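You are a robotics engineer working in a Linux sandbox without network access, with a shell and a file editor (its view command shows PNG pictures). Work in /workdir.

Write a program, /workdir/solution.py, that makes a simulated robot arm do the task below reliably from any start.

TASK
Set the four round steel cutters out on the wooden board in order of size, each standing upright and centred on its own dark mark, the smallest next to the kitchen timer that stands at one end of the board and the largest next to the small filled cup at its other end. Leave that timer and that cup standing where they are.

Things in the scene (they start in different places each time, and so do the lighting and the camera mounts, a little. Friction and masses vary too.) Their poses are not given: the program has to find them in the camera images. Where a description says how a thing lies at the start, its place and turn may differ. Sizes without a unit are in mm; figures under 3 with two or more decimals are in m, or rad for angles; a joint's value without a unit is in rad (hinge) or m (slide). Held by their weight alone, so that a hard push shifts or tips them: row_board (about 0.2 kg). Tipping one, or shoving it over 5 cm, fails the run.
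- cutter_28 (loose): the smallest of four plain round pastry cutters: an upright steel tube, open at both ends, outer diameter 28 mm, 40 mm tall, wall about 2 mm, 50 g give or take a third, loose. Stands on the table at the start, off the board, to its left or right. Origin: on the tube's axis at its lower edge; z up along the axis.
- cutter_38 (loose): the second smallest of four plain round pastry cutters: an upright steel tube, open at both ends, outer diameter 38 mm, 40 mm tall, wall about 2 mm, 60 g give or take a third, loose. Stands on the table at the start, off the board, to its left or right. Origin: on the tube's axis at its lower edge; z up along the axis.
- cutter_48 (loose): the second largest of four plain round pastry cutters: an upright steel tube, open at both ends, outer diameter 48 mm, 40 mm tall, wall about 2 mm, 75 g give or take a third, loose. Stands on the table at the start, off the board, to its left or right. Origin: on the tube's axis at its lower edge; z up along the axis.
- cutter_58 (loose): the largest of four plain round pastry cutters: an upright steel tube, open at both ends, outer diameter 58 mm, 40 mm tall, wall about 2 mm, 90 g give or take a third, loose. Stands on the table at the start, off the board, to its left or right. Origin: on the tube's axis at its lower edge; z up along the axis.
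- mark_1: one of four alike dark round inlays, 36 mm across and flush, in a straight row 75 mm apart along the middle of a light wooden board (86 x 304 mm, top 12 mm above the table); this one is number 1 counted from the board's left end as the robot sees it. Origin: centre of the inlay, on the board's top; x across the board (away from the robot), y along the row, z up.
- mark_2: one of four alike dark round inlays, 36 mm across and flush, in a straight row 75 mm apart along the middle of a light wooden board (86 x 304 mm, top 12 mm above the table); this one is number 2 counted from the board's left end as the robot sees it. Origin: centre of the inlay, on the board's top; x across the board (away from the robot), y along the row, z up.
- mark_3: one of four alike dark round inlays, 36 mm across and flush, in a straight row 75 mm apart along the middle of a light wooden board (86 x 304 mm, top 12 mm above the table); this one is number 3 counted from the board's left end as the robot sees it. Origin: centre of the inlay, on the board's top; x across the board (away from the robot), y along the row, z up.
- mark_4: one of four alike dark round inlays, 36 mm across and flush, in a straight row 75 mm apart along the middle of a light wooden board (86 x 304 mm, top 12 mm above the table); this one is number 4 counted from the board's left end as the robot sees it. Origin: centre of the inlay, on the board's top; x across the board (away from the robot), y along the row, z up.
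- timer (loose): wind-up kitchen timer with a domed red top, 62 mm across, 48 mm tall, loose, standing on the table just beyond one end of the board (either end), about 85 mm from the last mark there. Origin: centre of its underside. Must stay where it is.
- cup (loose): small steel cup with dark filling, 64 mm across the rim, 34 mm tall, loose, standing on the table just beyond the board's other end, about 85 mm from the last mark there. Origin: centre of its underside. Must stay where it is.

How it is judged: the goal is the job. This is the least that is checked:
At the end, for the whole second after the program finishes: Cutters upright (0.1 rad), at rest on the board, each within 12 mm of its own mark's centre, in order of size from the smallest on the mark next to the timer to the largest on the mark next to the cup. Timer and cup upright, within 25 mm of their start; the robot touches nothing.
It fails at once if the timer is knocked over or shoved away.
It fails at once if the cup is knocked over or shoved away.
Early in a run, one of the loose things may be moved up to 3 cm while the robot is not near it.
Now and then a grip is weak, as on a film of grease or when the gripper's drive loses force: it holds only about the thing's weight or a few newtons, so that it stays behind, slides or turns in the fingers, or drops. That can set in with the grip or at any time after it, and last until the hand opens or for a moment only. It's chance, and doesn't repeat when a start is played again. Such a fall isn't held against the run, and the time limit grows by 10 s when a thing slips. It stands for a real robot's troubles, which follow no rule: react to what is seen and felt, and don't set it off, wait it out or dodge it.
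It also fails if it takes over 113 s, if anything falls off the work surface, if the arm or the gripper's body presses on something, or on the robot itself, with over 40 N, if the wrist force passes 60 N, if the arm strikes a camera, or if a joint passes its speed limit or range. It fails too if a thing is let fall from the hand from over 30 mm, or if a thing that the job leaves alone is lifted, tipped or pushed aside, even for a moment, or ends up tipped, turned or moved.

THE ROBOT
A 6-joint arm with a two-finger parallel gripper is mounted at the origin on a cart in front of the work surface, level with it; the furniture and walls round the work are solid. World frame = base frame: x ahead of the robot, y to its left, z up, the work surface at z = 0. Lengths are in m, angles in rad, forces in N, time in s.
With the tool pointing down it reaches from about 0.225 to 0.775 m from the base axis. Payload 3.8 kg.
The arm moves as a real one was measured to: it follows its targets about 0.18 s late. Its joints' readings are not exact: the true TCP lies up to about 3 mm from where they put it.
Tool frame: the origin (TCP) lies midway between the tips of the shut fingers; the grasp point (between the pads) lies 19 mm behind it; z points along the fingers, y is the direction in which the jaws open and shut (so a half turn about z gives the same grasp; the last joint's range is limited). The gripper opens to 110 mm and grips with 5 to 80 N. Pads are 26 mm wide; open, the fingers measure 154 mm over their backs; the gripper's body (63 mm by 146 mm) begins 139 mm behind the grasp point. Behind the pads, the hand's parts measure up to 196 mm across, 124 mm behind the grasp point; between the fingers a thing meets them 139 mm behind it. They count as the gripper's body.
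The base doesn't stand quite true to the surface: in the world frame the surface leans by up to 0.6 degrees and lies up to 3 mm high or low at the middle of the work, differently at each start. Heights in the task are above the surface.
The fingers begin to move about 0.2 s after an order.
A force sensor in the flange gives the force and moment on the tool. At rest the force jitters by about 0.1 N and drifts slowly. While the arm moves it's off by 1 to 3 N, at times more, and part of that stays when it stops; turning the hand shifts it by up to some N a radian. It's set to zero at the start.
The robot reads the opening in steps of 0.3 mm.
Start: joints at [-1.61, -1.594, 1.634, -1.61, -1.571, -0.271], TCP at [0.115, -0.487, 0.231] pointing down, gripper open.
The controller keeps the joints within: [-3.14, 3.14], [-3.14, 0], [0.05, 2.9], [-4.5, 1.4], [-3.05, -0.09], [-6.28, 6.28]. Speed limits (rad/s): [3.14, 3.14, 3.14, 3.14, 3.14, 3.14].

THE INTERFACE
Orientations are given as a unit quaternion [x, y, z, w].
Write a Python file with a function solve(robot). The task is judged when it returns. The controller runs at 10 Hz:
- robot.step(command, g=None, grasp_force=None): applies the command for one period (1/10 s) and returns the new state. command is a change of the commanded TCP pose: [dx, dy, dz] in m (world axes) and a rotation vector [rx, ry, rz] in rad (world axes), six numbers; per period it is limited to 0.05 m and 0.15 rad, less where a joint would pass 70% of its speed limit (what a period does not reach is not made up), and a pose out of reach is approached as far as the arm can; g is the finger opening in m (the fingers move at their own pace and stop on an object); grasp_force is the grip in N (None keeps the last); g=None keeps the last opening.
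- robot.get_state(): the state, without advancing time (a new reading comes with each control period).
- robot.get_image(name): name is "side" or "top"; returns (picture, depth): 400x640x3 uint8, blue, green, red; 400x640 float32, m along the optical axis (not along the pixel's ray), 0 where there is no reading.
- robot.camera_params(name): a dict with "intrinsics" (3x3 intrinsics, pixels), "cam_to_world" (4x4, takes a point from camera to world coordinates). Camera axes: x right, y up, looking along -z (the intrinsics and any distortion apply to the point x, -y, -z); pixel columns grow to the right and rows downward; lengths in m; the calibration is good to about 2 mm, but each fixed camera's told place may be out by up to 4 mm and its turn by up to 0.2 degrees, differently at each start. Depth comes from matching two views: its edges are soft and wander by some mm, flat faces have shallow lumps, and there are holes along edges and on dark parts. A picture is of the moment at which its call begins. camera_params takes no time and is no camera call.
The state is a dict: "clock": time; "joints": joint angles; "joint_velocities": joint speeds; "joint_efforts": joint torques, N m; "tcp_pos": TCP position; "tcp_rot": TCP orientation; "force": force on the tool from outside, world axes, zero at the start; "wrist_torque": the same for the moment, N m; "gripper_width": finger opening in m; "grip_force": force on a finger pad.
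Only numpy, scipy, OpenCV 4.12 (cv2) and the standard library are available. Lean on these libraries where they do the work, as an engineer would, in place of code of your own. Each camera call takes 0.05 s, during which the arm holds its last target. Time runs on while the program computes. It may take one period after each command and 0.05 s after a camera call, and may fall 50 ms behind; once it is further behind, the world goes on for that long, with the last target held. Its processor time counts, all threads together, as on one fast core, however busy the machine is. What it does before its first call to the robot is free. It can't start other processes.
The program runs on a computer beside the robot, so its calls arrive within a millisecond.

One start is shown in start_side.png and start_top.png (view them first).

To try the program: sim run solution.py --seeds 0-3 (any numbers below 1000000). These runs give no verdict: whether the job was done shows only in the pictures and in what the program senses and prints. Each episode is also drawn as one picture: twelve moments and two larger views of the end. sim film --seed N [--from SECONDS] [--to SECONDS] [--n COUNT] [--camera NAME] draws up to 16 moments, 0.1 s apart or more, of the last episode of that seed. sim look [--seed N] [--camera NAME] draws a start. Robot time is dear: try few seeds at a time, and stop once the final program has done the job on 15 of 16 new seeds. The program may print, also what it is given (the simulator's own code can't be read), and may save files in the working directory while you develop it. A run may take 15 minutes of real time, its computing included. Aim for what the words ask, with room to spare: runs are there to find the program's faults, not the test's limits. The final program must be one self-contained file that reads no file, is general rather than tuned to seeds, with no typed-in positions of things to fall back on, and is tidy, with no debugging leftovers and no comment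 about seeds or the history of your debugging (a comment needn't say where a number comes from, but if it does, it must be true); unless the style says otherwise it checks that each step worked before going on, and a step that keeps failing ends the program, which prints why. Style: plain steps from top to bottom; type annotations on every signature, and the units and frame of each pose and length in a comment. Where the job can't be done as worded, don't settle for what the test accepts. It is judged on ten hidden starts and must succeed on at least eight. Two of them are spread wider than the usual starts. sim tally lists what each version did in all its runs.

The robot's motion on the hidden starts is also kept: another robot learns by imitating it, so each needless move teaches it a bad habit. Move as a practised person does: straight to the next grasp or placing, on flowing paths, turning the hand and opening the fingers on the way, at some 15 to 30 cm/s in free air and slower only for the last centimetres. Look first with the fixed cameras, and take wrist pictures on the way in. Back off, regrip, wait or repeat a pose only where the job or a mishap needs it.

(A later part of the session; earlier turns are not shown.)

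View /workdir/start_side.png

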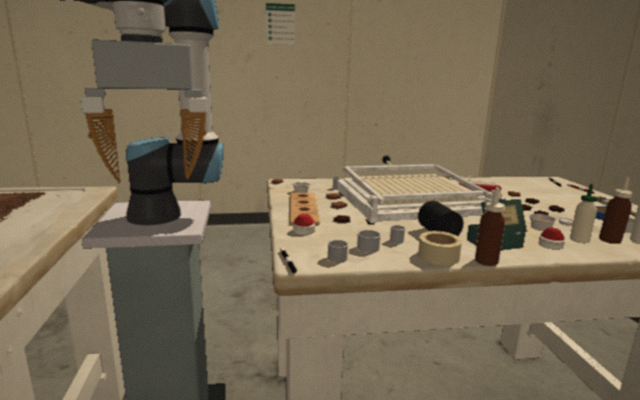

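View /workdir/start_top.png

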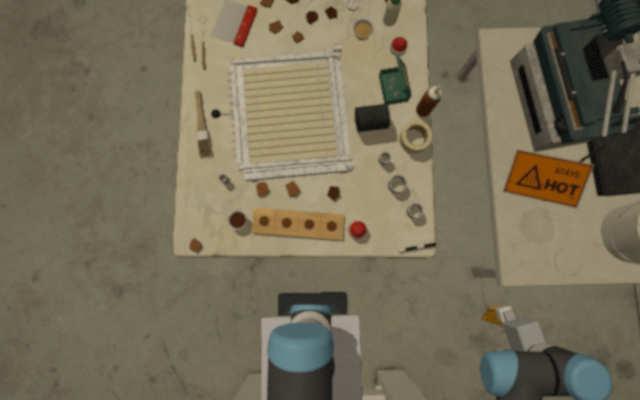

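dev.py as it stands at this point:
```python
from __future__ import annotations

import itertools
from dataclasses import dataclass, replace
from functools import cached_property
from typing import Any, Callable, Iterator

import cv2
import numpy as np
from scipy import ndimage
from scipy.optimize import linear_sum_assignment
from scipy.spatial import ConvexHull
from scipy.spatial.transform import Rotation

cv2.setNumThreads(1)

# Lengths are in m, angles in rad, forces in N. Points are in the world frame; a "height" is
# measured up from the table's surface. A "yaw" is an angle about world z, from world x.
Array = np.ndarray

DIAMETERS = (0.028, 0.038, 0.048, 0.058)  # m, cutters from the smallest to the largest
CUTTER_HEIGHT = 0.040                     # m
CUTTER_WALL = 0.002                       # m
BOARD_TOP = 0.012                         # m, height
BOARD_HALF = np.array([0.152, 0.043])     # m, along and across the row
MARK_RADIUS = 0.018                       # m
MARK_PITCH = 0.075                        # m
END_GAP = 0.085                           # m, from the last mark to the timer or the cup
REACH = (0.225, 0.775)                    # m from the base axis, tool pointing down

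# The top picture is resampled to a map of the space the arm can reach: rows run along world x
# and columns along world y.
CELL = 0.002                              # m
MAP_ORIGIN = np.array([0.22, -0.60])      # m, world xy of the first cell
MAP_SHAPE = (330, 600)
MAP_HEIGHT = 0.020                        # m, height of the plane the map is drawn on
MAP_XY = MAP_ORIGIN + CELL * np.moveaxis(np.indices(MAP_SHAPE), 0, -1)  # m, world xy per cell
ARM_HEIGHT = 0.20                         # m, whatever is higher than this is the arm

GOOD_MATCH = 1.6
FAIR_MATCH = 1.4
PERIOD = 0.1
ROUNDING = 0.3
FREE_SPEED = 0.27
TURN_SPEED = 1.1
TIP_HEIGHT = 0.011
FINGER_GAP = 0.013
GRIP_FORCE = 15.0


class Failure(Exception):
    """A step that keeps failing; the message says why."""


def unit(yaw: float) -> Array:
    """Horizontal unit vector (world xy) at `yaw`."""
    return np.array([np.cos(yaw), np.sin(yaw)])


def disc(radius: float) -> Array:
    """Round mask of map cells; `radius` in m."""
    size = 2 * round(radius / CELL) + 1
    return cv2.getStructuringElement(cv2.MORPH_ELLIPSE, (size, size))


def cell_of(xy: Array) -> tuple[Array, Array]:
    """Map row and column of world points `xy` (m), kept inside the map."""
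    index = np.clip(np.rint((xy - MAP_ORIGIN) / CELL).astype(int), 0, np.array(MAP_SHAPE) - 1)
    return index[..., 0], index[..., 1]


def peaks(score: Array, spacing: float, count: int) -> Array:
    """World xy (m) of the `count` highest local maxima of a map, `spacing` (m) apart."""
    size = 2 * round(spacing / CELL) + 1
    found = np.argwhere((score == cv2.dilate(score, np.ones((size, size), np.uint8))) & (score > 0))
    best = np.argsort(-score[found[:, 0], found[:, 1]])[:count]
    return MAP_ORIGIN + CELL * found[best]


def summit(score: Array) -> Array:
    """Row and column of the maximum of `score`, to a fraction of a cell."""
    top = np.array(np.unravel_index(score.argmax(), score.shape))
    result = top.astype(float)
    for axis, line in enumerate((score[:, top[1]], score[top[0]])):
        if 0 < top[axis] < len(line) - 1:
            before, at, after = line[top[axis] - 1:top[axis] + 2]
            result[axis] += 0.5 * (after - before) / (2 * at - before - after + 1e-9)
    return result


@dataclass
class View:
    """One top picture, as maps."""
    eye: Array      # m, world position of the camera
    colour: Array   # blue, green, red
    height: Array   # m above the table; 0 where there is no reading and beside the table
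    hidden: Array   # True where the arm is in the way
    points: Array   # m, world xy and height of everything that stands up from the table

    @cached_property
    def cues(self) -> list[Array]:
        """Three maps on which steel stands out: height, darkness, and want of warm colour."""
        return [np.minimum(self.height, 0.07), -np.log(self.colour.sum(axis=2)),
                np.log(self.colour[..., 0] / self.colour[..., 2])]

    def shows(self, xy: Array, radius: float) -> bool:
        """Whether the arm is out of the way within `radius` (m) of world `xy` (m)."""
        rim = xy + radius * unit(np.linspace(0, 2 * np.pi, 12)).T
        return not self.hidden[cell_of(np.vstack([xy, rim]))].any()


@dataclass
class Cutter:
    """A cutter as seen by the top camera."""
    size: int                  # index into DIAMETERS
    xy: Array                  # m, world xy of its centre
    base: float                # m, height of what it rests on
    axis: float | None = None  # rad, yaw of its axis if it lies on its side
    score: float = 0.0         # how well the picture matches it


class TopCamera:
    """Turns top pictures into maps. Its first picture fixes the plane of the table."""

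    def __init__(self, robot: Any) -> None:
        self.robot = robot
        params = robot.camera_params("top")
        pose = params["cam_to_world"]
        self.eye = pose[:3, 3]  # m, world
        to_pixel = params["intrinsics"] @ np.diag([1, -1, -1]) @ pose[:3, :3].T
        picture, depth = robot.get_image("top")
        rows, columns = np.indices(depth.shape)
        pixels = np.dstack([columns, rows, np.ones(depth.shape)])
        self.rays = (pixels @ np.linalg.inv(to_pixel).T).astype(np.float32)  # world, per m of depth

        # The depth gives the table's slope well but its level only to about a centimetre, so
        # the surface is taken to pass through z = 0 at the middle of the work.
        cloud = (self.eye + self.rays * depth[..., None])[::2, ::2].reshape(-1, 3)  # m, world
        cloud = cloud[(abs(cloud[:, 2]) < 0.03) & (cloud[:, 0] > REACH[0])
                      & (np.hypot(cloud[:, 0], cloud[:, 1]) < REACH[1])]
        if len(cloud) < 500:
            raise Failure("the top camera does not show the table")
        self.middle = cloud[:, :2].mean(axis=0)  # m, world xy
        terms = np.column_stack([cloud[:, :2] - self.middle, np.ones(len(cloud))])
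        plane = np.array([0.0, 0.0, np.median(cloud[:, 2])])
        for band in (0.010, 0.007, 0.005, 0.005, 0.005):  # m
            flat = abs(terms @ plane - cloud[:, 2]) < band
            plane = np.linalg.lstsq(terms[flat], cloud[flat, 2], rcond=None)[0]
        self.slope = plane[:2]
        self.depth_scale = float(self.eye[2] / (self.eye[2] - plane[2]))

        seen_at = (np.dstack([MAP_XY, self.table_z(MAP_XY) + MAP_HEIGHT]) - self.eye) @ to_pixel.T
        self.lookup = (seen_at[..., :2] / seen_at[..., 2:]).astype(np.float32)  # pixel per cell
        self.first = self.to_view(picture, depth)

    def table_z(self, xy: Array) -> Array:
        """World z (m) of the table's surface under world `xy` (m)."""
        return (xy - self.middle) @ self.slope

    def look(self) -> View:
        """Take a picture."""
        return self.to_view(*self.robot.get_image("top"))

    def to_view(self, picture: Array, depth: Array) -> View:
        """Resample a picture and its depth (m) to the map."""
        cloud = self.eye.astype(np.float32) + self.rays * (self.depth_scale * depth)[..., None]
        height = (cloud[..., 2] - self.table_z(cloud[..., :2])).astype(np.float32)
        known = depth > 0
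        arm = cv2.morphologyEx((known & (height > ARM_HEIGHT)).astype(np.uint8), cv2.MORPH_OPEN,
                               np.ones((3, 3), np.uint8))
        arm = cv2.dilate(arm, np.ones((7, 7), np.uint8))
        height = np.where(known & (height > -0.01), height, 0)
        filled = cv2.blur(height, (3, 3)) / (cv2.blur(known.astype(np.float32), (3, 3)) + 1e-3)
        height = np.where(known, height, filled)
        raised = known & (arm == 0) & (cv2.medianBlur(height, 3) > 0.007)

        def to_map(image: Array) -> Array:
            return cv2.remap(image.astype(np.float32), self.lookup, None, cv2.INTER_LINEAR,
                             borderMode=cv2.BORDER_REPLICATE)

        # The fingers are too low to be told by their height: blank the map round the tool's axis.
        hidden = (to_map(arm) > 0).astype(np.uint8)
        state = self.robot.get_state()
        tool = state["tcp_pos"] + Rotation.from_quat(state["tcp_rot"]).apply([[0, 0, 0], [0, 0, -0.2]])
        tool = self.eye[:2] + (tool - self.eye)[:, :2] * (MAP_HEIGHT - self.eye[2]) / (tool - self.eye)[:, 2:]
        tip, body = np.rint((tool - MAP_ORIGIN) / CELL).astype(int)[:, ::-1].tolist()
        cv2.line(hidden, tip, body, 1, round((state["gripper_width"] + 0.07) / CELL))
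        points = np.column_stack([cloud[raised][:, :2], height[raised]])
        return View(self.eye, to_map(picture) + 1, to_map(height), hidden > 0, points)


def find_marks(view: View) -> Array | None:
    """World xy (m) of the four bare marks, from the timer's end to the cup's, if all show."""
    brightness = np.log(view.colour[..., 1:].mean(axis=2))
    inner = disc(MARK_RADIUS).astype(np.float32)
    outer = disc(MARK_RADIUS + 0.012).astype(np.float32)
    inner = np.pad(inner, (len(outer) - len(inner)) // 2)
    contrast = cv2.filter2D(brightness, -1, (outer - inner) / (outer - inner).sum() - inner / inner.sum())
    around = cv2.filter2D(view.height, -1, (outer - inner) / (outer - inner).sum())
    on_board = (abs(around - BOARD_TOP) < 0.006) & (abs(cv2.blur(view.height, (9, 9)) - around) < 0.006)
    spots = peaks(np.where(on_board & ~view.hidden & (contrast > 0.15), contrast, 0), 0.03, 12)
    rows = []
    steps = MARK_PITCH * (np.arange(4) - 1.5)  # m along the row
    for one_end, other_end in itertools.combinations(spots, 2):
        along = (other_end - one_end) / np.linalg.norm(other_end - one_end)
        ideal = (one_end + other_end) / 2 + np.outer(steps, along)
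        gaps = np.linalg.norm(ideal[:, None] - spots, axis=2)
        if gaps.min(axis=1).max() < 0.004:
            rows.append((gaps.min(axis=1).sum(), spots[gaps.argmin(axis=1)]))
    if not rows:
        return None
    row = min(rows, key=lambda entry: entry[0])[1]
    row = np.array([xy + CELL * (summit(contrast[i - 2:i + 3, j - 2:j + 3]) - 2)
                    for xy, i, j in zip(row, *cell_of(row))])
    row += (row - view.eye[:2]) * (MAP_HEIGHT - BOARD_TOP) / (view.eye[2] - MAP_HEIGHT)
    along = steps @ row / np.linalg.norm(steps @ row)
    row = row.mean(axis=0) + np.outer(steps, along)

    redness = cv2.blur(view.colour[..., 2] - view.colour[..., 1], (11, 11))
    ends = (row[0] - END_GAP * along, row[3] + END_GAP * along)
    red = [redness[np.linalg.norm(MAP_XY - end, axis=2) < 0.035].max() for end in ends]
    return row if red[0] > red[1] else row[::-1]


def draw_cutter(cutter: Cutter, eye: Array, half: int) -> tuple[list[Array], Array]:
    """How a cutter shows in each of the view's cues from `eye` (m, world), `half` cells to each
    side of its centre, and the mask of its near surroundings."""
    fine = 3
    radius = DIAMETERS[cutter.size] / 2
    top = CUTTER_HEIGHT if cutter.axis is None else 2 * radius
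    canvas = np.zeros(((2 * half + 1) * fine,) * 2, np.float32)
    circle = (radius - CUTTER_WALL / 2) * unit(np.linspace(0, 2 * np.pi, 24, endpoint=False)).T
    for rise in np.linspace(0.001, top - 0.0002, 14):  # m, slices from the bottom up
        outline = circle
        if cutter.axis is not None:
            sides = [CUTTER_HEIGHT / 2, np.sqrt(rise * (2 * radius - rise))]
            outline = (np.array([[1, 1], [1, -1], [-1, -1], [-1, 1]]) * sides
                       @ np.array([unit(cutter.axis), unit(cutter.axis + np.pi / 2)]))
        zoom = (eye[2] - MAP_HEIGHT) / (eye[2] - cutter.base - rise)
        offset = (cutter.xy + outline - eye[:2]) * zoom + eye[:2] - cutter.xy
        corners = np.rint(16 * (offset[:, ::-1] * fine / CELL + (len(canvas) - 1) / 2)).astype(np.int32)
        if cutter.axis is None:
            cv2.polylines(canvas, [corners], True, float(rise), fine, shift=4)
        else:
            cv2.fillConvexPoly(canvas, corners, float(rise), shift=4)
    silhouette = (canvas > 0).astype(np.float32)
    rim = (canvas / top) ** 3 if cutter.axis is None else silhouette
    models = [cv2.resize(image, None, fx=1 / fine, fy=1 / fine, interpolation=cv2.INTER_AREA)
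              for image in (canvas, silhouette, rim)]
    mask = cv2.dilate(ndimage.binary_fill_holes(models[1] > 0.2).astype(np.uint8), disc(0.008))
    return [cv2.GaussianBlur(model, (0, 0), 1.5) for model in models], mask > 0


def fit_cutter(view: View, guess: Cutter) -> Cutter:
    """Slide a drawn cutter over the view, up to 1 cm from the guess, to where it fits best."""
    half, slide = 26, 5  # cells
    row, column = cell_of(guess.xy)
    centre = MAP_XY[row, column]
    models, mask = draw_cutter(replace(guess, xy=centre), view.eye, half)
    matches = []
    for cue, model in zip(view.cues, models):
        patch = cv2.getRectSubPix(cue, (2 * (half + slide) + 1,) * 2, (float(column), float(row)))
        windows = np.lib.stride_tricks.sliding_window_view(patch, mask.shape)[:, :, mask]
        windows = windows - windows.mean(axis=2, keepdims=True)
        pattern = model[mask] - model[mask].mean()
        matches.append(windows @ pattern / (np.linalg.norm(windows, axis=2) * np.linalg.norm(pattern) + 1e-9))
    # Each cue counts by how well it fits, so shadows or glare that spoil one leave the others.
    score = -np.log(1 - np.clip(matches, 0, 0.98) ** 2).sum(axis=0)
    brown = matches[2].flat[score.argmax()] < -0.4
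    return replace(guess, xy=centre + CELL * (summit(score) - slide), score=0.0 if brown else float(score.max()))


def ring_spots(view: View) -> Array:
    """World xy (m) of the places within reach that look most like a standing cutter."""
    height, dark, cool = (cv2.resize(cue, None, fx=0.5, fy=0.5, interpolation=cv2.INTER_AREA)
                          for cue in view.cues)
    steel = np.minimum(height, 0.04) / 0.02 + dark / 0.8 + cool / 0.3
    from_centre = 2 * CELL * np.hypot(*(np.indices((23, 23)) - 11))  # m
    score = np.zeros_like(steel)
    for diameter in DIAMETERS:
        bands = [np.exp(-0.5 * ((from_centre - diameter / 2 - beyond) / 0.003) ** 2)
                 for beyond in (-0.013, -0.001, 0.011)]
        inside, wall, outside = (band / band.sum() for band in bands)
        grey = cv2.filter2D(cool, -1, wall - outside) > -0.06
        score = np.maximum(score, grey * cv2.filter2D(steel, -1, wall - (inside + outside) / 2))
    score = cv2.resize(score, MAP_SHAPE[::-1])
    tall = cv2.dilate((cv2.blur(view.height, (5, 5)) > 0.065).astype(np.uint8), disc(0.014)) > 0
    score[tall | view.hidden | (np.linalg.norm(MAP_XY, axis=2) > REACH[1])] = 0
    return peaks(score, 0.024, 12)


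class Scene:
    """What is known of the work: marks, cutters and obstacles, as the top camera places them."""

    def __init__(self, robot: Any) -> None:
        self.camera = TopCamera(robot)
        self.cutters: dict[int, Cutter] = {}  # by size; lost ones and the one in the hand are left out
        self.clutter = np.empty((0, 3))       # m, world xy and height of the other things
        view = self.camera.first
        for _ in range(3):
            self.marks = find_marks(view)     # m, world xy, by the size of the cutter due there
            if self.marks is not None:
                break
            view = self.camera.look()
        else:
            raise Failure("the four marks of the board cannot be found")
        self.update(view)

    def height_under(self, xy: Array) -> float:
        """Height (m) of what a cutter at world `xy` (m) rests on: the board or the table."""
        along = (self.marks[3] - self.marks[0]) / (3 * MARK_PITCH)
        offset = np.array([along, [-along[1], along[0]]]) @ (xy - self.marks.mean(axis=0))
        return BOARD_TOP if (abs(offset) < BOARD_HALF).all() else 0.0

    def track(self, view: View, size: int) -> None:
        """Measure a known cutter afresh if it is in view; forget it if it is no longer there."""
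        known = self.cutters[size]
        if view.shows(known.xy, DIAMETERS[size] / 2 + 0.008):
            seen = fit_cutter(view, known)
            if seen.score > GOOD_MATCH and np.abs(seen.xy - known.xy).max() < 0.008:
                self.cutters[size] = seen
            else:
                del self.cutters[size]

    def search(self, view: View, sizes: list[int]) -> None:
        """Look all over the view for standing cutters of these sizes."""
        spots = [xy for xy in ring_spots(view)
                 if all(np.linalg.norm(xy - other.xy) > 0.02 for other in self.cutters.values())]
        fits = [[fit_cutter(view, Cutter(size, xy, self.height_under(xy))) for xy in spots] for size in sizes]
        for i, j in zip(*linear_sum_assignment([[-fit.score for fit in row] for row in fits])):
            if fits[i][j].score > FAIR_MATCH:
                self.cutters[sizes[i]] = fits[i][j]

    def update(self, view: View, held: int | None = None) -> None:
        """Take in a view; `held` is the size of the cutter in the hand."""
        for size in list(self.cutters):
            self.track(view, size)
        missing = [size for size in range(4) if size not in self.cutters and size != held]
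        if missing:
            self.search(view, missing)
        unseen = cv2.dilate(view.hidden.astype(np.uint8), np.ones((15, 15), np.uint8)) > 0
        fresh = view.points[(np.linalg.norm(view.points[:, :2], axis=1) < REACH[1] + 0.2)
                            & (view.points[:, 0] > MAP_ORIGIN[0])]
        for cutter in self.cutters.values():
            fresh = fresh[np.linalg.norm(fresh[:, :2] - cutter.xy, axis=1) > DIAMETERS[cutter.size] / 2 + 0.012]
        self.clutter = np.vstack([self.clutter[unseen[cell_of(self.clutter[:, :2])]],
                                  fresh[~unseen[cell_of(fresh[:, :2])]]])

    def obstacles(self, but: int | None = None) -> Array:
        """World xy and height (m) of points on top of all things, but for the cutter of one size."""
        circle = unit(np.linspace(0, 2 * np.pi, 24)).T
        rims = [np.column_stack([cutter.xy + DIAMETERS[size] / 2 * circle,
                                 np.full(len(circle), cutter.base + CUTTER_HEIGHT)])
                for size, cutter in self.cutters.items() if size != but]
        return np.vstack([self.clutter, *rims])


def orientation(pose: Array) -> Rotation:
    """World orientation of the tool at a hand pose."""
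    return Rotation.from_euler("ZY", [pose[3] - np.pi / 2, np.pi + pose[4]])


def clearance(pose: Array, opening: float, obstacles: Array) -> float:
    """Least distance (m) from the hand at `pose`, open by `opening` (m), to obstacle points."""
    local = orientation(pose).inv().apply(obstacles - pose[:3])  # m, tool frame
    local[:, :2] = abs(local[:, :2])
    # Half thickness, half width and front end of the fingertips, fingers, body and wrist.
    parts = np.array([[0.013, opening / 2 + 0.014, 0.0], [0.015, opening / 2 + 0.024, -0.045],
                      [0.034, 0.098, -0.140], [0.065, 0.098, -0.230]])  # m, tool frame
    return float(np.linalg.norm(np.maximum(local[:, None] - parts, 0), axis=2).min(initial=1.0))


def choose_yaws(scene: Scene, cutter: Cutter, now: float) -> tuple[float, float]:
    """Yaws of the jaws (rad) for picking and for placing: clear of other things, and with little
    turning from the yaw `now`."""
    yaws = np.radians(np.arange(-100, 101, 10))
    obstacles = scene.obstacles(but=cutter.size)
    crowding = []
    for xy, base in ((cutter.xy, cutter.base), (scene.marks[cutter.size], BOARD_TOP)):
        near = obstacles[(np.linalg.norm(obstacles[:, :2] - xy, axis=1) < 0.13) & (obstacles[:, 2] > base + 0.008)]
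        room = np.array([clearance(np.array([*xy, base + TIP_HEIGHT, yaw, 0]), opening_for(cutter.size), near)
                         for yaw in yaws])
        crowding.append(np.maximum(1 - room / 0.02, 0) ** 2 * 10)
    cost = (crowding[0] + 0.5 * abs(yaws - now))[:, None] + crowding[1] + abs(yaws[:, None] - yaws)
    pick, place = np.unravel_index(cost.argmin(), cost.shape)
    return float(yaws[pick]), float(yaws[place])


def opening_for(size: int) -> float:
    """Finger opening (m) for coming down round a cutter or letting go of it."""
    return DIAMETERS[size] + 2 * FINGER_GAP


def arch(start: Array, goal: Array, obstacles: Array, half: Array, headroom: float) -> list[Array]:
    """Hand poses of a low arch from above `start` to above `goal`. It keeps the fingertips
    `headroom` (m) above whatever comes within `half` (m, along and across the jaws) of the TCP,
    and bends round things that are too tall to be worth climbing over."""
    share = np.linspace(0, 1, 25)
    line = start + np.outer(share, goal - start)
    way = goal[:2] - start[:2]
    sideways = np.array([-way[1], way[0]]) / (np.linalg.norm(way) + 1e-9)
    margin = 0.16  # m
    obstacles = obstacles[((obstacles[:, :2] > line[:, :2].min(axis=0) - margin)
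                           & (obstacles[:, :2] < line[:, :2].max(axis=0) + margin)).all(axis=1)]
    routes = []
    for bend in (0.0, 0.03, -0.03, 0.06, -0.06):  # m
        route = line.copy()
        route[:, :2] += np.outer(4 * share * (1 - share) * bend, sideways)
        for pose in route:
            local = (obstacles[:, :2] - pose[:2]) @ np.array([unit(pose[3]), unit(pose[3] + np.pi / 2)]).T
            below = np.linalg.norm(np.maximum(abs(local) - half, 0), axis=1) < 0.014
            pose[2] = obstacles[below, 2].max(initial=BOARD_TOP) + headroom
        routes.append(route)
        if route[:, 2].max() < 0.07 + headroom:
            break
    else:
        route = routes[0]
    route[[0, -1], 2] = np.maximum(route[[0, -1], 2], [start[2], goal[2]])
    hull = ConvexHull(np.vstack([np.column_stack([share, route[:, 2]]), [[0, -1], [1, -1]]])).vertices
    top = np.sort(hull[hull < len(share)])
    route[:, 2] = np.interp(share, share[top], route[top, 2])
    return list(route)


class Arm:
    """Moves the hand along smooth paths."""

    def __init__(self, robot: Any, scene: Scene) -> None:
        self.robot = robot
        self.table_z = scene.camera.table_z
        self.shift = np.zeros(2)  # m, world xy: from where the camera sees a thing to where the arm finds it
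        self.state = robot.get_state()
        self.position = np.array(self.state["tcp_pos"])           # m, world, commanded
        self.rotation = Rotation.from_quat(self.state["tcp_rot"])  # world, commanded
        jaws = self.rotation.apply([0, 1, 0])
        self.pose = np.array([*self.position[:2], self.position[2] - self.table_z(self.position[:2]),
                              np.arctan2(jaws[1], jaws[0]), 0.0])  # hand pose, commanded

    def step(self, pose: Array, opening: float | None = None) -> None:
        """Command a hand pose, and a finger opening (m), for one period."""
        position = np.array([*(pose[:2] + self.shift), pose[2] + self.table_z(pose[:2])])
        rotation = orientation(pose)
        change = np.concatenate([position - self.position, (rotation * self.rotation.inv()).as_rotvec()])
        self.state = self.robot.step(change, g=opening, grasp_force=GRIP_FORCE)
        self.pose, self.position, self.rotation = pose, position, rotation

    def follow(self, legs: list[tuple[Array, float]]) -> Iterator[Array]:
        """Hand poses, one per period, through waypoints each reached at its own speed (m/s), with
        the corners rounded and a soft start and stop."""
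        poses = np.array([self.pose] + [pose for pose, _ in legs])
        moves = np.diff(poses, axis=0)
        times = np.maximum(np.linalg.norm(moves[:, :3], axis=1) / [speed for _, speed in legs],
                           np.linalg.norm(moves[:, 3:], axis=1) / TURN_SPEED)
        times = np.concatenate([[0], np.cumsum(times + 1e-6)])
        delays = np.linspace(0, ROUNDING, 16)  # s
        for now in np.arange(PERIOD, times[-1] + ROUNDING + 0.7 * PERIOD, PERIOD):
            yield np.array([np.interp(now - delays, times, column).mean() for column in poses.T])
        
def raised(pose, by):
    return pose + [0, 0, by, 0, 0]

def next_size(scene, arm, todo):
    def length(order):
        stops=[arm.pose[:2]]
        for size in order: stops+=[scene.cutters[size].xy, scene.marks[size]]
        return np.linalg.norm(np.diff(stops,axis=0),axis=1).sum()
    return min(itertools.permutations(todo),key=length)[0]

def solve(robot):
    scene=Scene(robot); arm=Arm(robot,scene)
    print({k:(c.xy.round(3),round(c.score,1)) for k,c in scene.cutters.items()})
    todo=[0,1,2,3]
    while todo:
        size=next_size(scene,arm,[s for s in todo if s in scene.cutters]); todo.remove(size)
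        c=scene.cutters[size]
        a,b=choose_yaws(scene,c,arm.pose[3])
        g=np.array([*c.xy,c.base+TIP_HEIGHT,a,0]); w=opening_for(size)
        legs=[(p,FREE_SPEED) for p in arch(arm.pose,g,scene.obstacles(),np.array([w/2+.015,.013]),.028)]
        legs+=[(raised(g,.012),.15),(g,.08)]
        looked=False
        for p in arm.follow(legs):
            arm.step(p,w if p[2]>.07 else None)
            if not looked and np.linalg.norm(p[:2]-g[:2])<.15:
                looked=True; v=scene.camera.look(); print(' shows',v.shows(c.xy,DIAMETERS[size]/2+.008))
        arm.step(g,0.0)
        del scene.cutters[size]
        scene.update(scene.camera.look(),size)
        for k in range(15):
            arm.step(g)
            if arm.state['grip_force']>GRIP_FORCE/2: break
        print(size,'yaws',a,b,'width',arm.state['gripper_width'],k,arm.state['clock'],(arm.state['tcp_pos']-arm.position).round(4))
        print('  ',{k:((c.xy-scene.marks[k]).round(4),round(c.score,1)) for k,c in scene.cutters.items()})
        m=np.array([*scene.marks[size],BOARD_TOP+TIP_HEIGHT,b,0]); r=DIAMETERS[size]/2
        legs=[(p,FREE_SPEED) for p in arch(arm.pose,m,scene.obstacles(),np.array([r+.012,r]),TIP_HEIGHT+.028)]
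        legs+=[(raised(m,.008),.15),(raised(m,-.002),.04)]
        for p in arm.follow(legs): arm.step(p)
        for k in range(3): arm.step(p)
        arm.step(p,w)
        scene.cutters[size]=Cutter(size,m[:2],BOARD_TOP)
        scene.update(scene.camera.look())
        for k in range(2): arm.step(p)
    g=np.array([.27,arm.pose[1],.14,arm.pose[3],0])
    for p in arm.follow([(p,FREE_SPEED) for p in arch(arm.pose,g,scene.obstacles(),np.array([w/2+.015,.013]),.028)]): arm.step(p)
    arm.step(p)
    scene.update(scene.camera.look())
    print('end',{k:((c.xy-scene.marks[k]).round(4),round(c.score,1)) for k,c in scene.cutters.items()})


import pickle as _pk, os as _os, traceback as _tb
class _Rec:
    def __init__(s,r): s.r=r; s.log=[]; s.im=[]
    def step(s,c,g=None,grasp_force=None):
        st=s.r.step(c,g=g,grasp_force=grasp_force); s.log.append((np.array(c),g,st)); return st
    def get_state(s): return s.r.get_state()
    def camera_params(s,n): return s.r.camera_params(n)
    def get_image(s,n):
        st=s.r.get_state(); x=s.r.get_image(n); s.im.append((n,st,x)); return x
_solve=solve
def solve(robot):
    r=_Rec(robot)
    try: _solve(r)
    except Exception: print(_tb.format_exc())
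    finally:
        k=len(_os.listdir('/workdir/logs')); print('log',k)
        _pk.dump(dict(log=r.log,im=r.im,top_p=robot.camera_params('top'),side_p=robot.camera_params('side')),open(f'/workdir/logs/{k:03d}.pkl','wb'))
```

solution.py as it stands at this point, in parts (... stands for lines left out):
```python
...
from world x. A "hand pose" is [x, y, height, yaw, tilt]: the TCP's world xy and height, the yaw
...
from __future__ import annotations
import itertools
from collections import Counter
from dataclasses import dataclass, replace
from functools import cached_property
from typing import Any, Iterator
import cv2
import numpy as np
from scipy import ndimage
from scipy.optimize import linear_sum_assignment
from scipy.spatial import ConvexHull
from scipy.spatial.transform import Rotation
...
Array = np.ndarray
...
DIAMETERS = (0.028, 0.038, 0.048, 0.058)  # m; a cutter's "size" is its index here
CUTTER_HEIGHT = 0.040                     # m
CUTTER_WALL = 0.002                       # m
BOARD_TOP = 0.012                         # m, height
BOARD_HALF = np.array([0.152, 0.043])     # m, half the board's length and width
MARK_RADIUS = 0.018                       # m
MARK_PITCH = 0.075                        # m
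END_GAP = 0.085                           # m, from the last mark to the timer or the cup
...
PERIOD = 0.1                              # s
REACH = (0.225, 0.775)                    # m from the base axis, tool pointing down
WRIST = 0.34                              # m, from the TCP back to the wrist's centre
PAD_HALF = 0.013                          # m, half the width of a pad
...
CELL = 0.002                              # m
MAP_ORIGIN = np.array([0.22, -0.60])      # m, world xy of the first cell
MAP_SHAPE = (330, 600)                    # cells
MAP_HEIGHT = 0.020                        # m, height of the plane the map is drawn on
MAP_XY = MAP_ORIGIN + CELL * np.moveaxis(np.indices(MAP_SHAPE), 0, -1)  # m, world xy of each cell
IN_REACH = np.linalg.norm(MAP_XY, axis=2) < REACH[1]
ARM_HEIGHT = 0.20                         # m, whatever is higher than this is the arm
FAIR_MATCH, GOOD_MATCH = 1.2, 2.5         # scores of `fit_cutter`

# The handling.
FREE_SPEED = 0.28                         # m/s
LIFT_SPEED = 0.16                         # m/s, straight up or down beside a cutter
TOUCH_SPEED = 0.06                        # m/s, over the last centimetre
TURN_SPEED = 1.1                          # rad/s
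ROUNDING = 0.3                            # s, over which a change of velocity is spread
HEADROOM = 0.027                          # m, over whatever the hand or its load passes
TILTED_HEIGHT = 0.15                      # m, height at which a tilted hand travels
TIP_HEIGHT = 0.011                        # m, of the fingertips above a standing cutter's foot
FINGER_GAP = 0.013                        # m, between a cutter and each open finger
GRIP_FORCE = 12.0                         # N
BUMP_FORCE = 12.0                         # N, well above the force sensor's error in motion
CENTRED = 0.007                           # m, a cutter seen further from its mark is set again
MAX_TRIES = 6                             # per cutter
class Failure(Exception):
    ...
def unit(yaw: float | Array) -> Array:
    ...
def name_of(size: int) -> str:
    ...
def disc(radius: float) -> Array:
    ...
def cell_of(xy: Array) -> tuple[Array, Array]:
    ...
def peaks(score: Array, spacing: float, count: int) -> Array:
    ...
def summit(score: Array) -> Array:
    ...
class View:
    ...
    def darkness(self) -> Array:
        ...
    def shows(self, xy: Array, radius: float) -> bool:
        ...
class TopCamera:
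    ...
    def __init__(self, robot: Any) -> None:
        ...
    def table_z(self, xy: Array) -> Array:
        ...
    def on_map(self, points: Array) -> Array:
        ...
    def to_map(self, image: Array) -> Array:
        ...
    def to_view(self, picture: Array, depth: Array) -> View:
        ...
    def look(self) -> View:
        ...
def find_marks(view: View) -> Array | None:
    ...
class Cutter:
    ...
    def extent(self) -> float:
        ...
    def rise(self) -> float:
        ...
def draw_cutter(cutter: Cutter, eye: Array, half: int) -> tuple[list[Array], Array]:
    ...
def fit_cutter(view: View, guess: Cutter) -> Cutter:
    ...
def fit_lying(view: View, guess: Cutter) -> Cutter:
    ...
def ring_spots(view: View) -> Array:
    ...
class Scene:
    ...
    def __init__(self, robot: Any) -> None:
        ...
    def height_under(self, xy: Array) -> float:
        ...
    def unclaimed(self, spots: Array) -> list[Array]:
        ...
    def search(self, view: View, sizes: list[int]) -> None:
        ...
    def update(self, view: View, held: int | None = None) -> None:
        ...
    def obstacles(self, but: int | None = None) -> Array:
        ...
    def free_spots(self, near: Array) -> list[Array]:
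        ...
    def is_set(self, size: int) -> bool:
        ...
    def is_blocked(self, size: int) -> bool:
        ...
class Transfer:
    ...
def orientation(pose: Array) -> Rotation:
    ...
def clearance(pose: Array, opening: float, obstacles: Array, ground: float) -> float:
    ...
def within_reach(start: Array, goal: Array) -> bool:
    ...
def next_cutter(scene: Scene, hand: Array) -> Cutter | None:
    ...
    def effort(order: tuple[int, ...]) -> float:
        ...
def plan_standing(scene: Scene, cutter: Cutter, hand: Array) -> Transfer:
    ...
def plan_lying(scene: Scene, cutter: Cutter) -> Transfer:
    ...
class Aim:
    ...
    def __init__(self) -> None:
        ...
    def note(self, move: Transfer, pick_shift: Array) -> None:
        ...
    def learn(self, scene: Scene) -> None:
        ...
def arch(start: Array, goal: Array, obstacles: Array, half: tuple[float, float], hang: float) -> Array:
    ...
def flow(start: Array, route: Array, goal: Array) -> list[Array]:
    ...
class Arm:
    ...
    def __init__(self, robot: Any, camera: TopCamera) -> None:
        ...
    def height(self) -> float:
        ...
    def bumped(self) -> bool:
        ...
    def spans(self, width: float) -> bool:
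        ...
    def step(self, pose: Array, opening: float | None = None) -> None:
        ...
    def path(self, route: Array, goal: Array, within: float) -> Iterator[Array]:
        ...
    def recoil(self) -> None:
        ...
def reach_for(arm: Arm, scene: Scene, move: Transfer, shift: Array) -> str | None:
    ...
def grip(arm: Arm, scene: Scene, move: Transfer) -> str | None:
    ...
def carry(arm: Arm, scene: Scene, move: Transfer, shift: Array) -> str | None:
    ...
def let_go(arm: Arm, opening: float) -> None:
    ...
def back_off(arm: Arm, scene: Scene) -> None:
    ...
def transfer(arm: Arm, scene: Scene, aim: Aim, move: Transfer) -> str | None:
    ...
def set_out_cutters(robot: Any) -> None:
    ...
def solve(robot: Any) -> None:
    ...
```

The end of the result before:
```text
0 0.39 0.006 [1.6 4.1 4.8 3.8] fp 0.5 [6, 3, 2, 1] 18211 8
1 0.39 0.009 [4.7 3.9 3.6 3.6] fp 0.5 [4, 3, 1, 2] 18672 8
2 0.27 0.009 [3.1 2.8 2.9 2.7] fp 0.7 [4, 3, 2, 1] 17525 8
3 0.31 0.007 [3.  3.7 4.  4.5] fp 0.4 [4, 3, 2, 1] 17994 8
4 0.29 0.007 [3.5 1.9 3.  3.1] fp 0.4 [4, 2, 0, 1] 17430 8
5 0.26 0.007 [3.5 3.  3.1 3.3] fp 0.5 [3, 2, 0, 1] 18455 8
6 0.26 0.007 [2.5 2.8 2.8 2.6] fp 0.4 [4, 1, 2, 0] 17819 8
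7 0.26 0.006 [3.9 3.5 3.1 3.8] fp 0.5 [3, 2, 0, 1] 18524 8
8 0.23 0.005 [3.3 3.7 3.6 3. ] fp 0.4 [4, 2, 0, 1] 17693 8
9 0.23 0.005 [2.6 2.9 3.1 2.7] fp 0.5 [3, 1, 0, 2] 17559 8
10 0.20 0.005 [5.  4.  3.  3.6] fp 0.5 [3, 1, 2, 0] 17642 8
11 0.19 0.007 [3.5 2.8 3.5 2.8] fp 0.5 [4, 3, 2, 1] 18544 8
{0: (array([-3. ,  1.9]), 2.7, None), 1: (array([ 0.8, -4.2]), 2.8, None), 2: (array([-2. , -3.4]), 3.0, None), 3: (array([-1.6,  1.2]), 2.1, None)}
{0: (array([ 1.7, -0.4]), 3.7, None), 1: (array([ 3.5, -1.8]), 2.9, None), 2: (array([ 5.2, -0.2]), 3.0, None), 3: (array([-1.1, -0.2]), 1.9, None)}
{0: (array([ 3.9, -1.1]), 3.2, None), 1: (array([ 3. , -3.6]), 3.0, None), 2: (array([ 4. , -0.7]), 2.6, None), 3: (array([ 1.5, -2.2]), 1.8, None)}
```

```bash
cd /workdir; sed -i 's/FAIR_MATCH, GOOD_MATCH = 1.2/FAIR_MATCH, GOOD_MATCH = 1.1/' solution.py
python3 - <<'E'
s=open('wrap.txt').read()
s=s.replace("k=len(_os.listdir('/workdir/logs')); print('log',k)","k=len(_os.listdir('/workdir/logs')); print('log',k)")
open('wrap.txt','w').write(s)
E
cat solution.py wrap.txt > dev.py; time sim run dev.py --seeds 20-25
```

```text
seed 20: ran (24.37 s, 0.17 s of it while the program computed)
  peaks (forces smoothed over 0.04 s; joint_speed as a share of its limit): {'wrist_N': 5.5, 'joint_speed': 0.44}
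  printed:
    Done. Seen off their marks, from the smallest cutter up: 3.6 mm, 4.3 mm, 3.9 mm, 4.6 mm
    log 3
seed 21: ran (25.44 s, 0.19 s of it while the program computed)
  peaks (forces smoothed over 0.04 s; joint_speed as a share of its limit): {'wrist_N': 10.99, 'joint_speed': 0.44}
  printed:
    Done. Seen off their marks, from the smallest cutter up: 2.8 mm, 2.1 mm, 3.1 mm, 0.7 mm
    log 4
seed 22: ran (27.61 s, 0.26 s of it while the program computed)
  peaks (forces smoothed over 0.04 s; joint_speed as a share of its limit): {'wrist_N': 2.85, 'joint_speed': 0.31}
  printed:
    Done. Seen off their marks, from the smallest cutter up: 1.1 mm, 6.3 mm, 2.6 mm, 1.1 mm
    log 6
seed 23: ran (26.48 s, 0.23 s of it while the program computed)
  peaks (forces smoothed over 0.04 s; joint_speed as a share of its limit): {'wrist_N': 4.83, 'joint_speed': 0.4}
  printed:
    Done. Seen off their marks, from the smallest cutter up: 1.7 mm, 1.4 mm, 3.1 mm, 2.8 mm
    log 5
seed 24: ran (35.98 s, 0.23 s of it while the program computed)
  peaks (forces smoothed over 0.04 s; joint_speed as a share of its limit): {'wrist_N': 11.8, 'joint_speed': 0.39}
  printed:
    9.3 s, the 28 mm cutter: the fingers closed to 1 mm
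    20.2 s, the 38 mm cutter: the fingers bumped into something
    Done. Seen off their marks, from the smallest cutter up: 4.4 mm, 1.3 mm, 3.2 mm, 4.3 mm
    log 8
seed 25: ran (24.56 s, 0.11 s of it while the program computed)
  peaks (forces smoothed over 0.04 s; joint_speed as a share of its limit): {'wrist_N': 5.28, 'joint_speed': 0.51}
  printed:
    Done. Seen off their marks, from the smallest cutter up: 4.0 mm, 1.4 mm, 0.5 mm, 3.9 mm
    log 7
seed 20 drawn, picture: /workdir/pics/film_21_20.png
seed 21 drawn, picture: /workdir/pics/film_21_21.png
seed 22 drawn, picture: /workdir/pics/film_21_22.png
seed 23 drawn, picture: /workdir/pics/film_21_23.png
seed 24 drawn, picture: /workdir/pics/film_21_24.png
seed 25 drawn, picture: /workdir/pics/film_21_25.png
6 run

real	3m48.765s
user	0m0.030s
sys	0m0.013s
```

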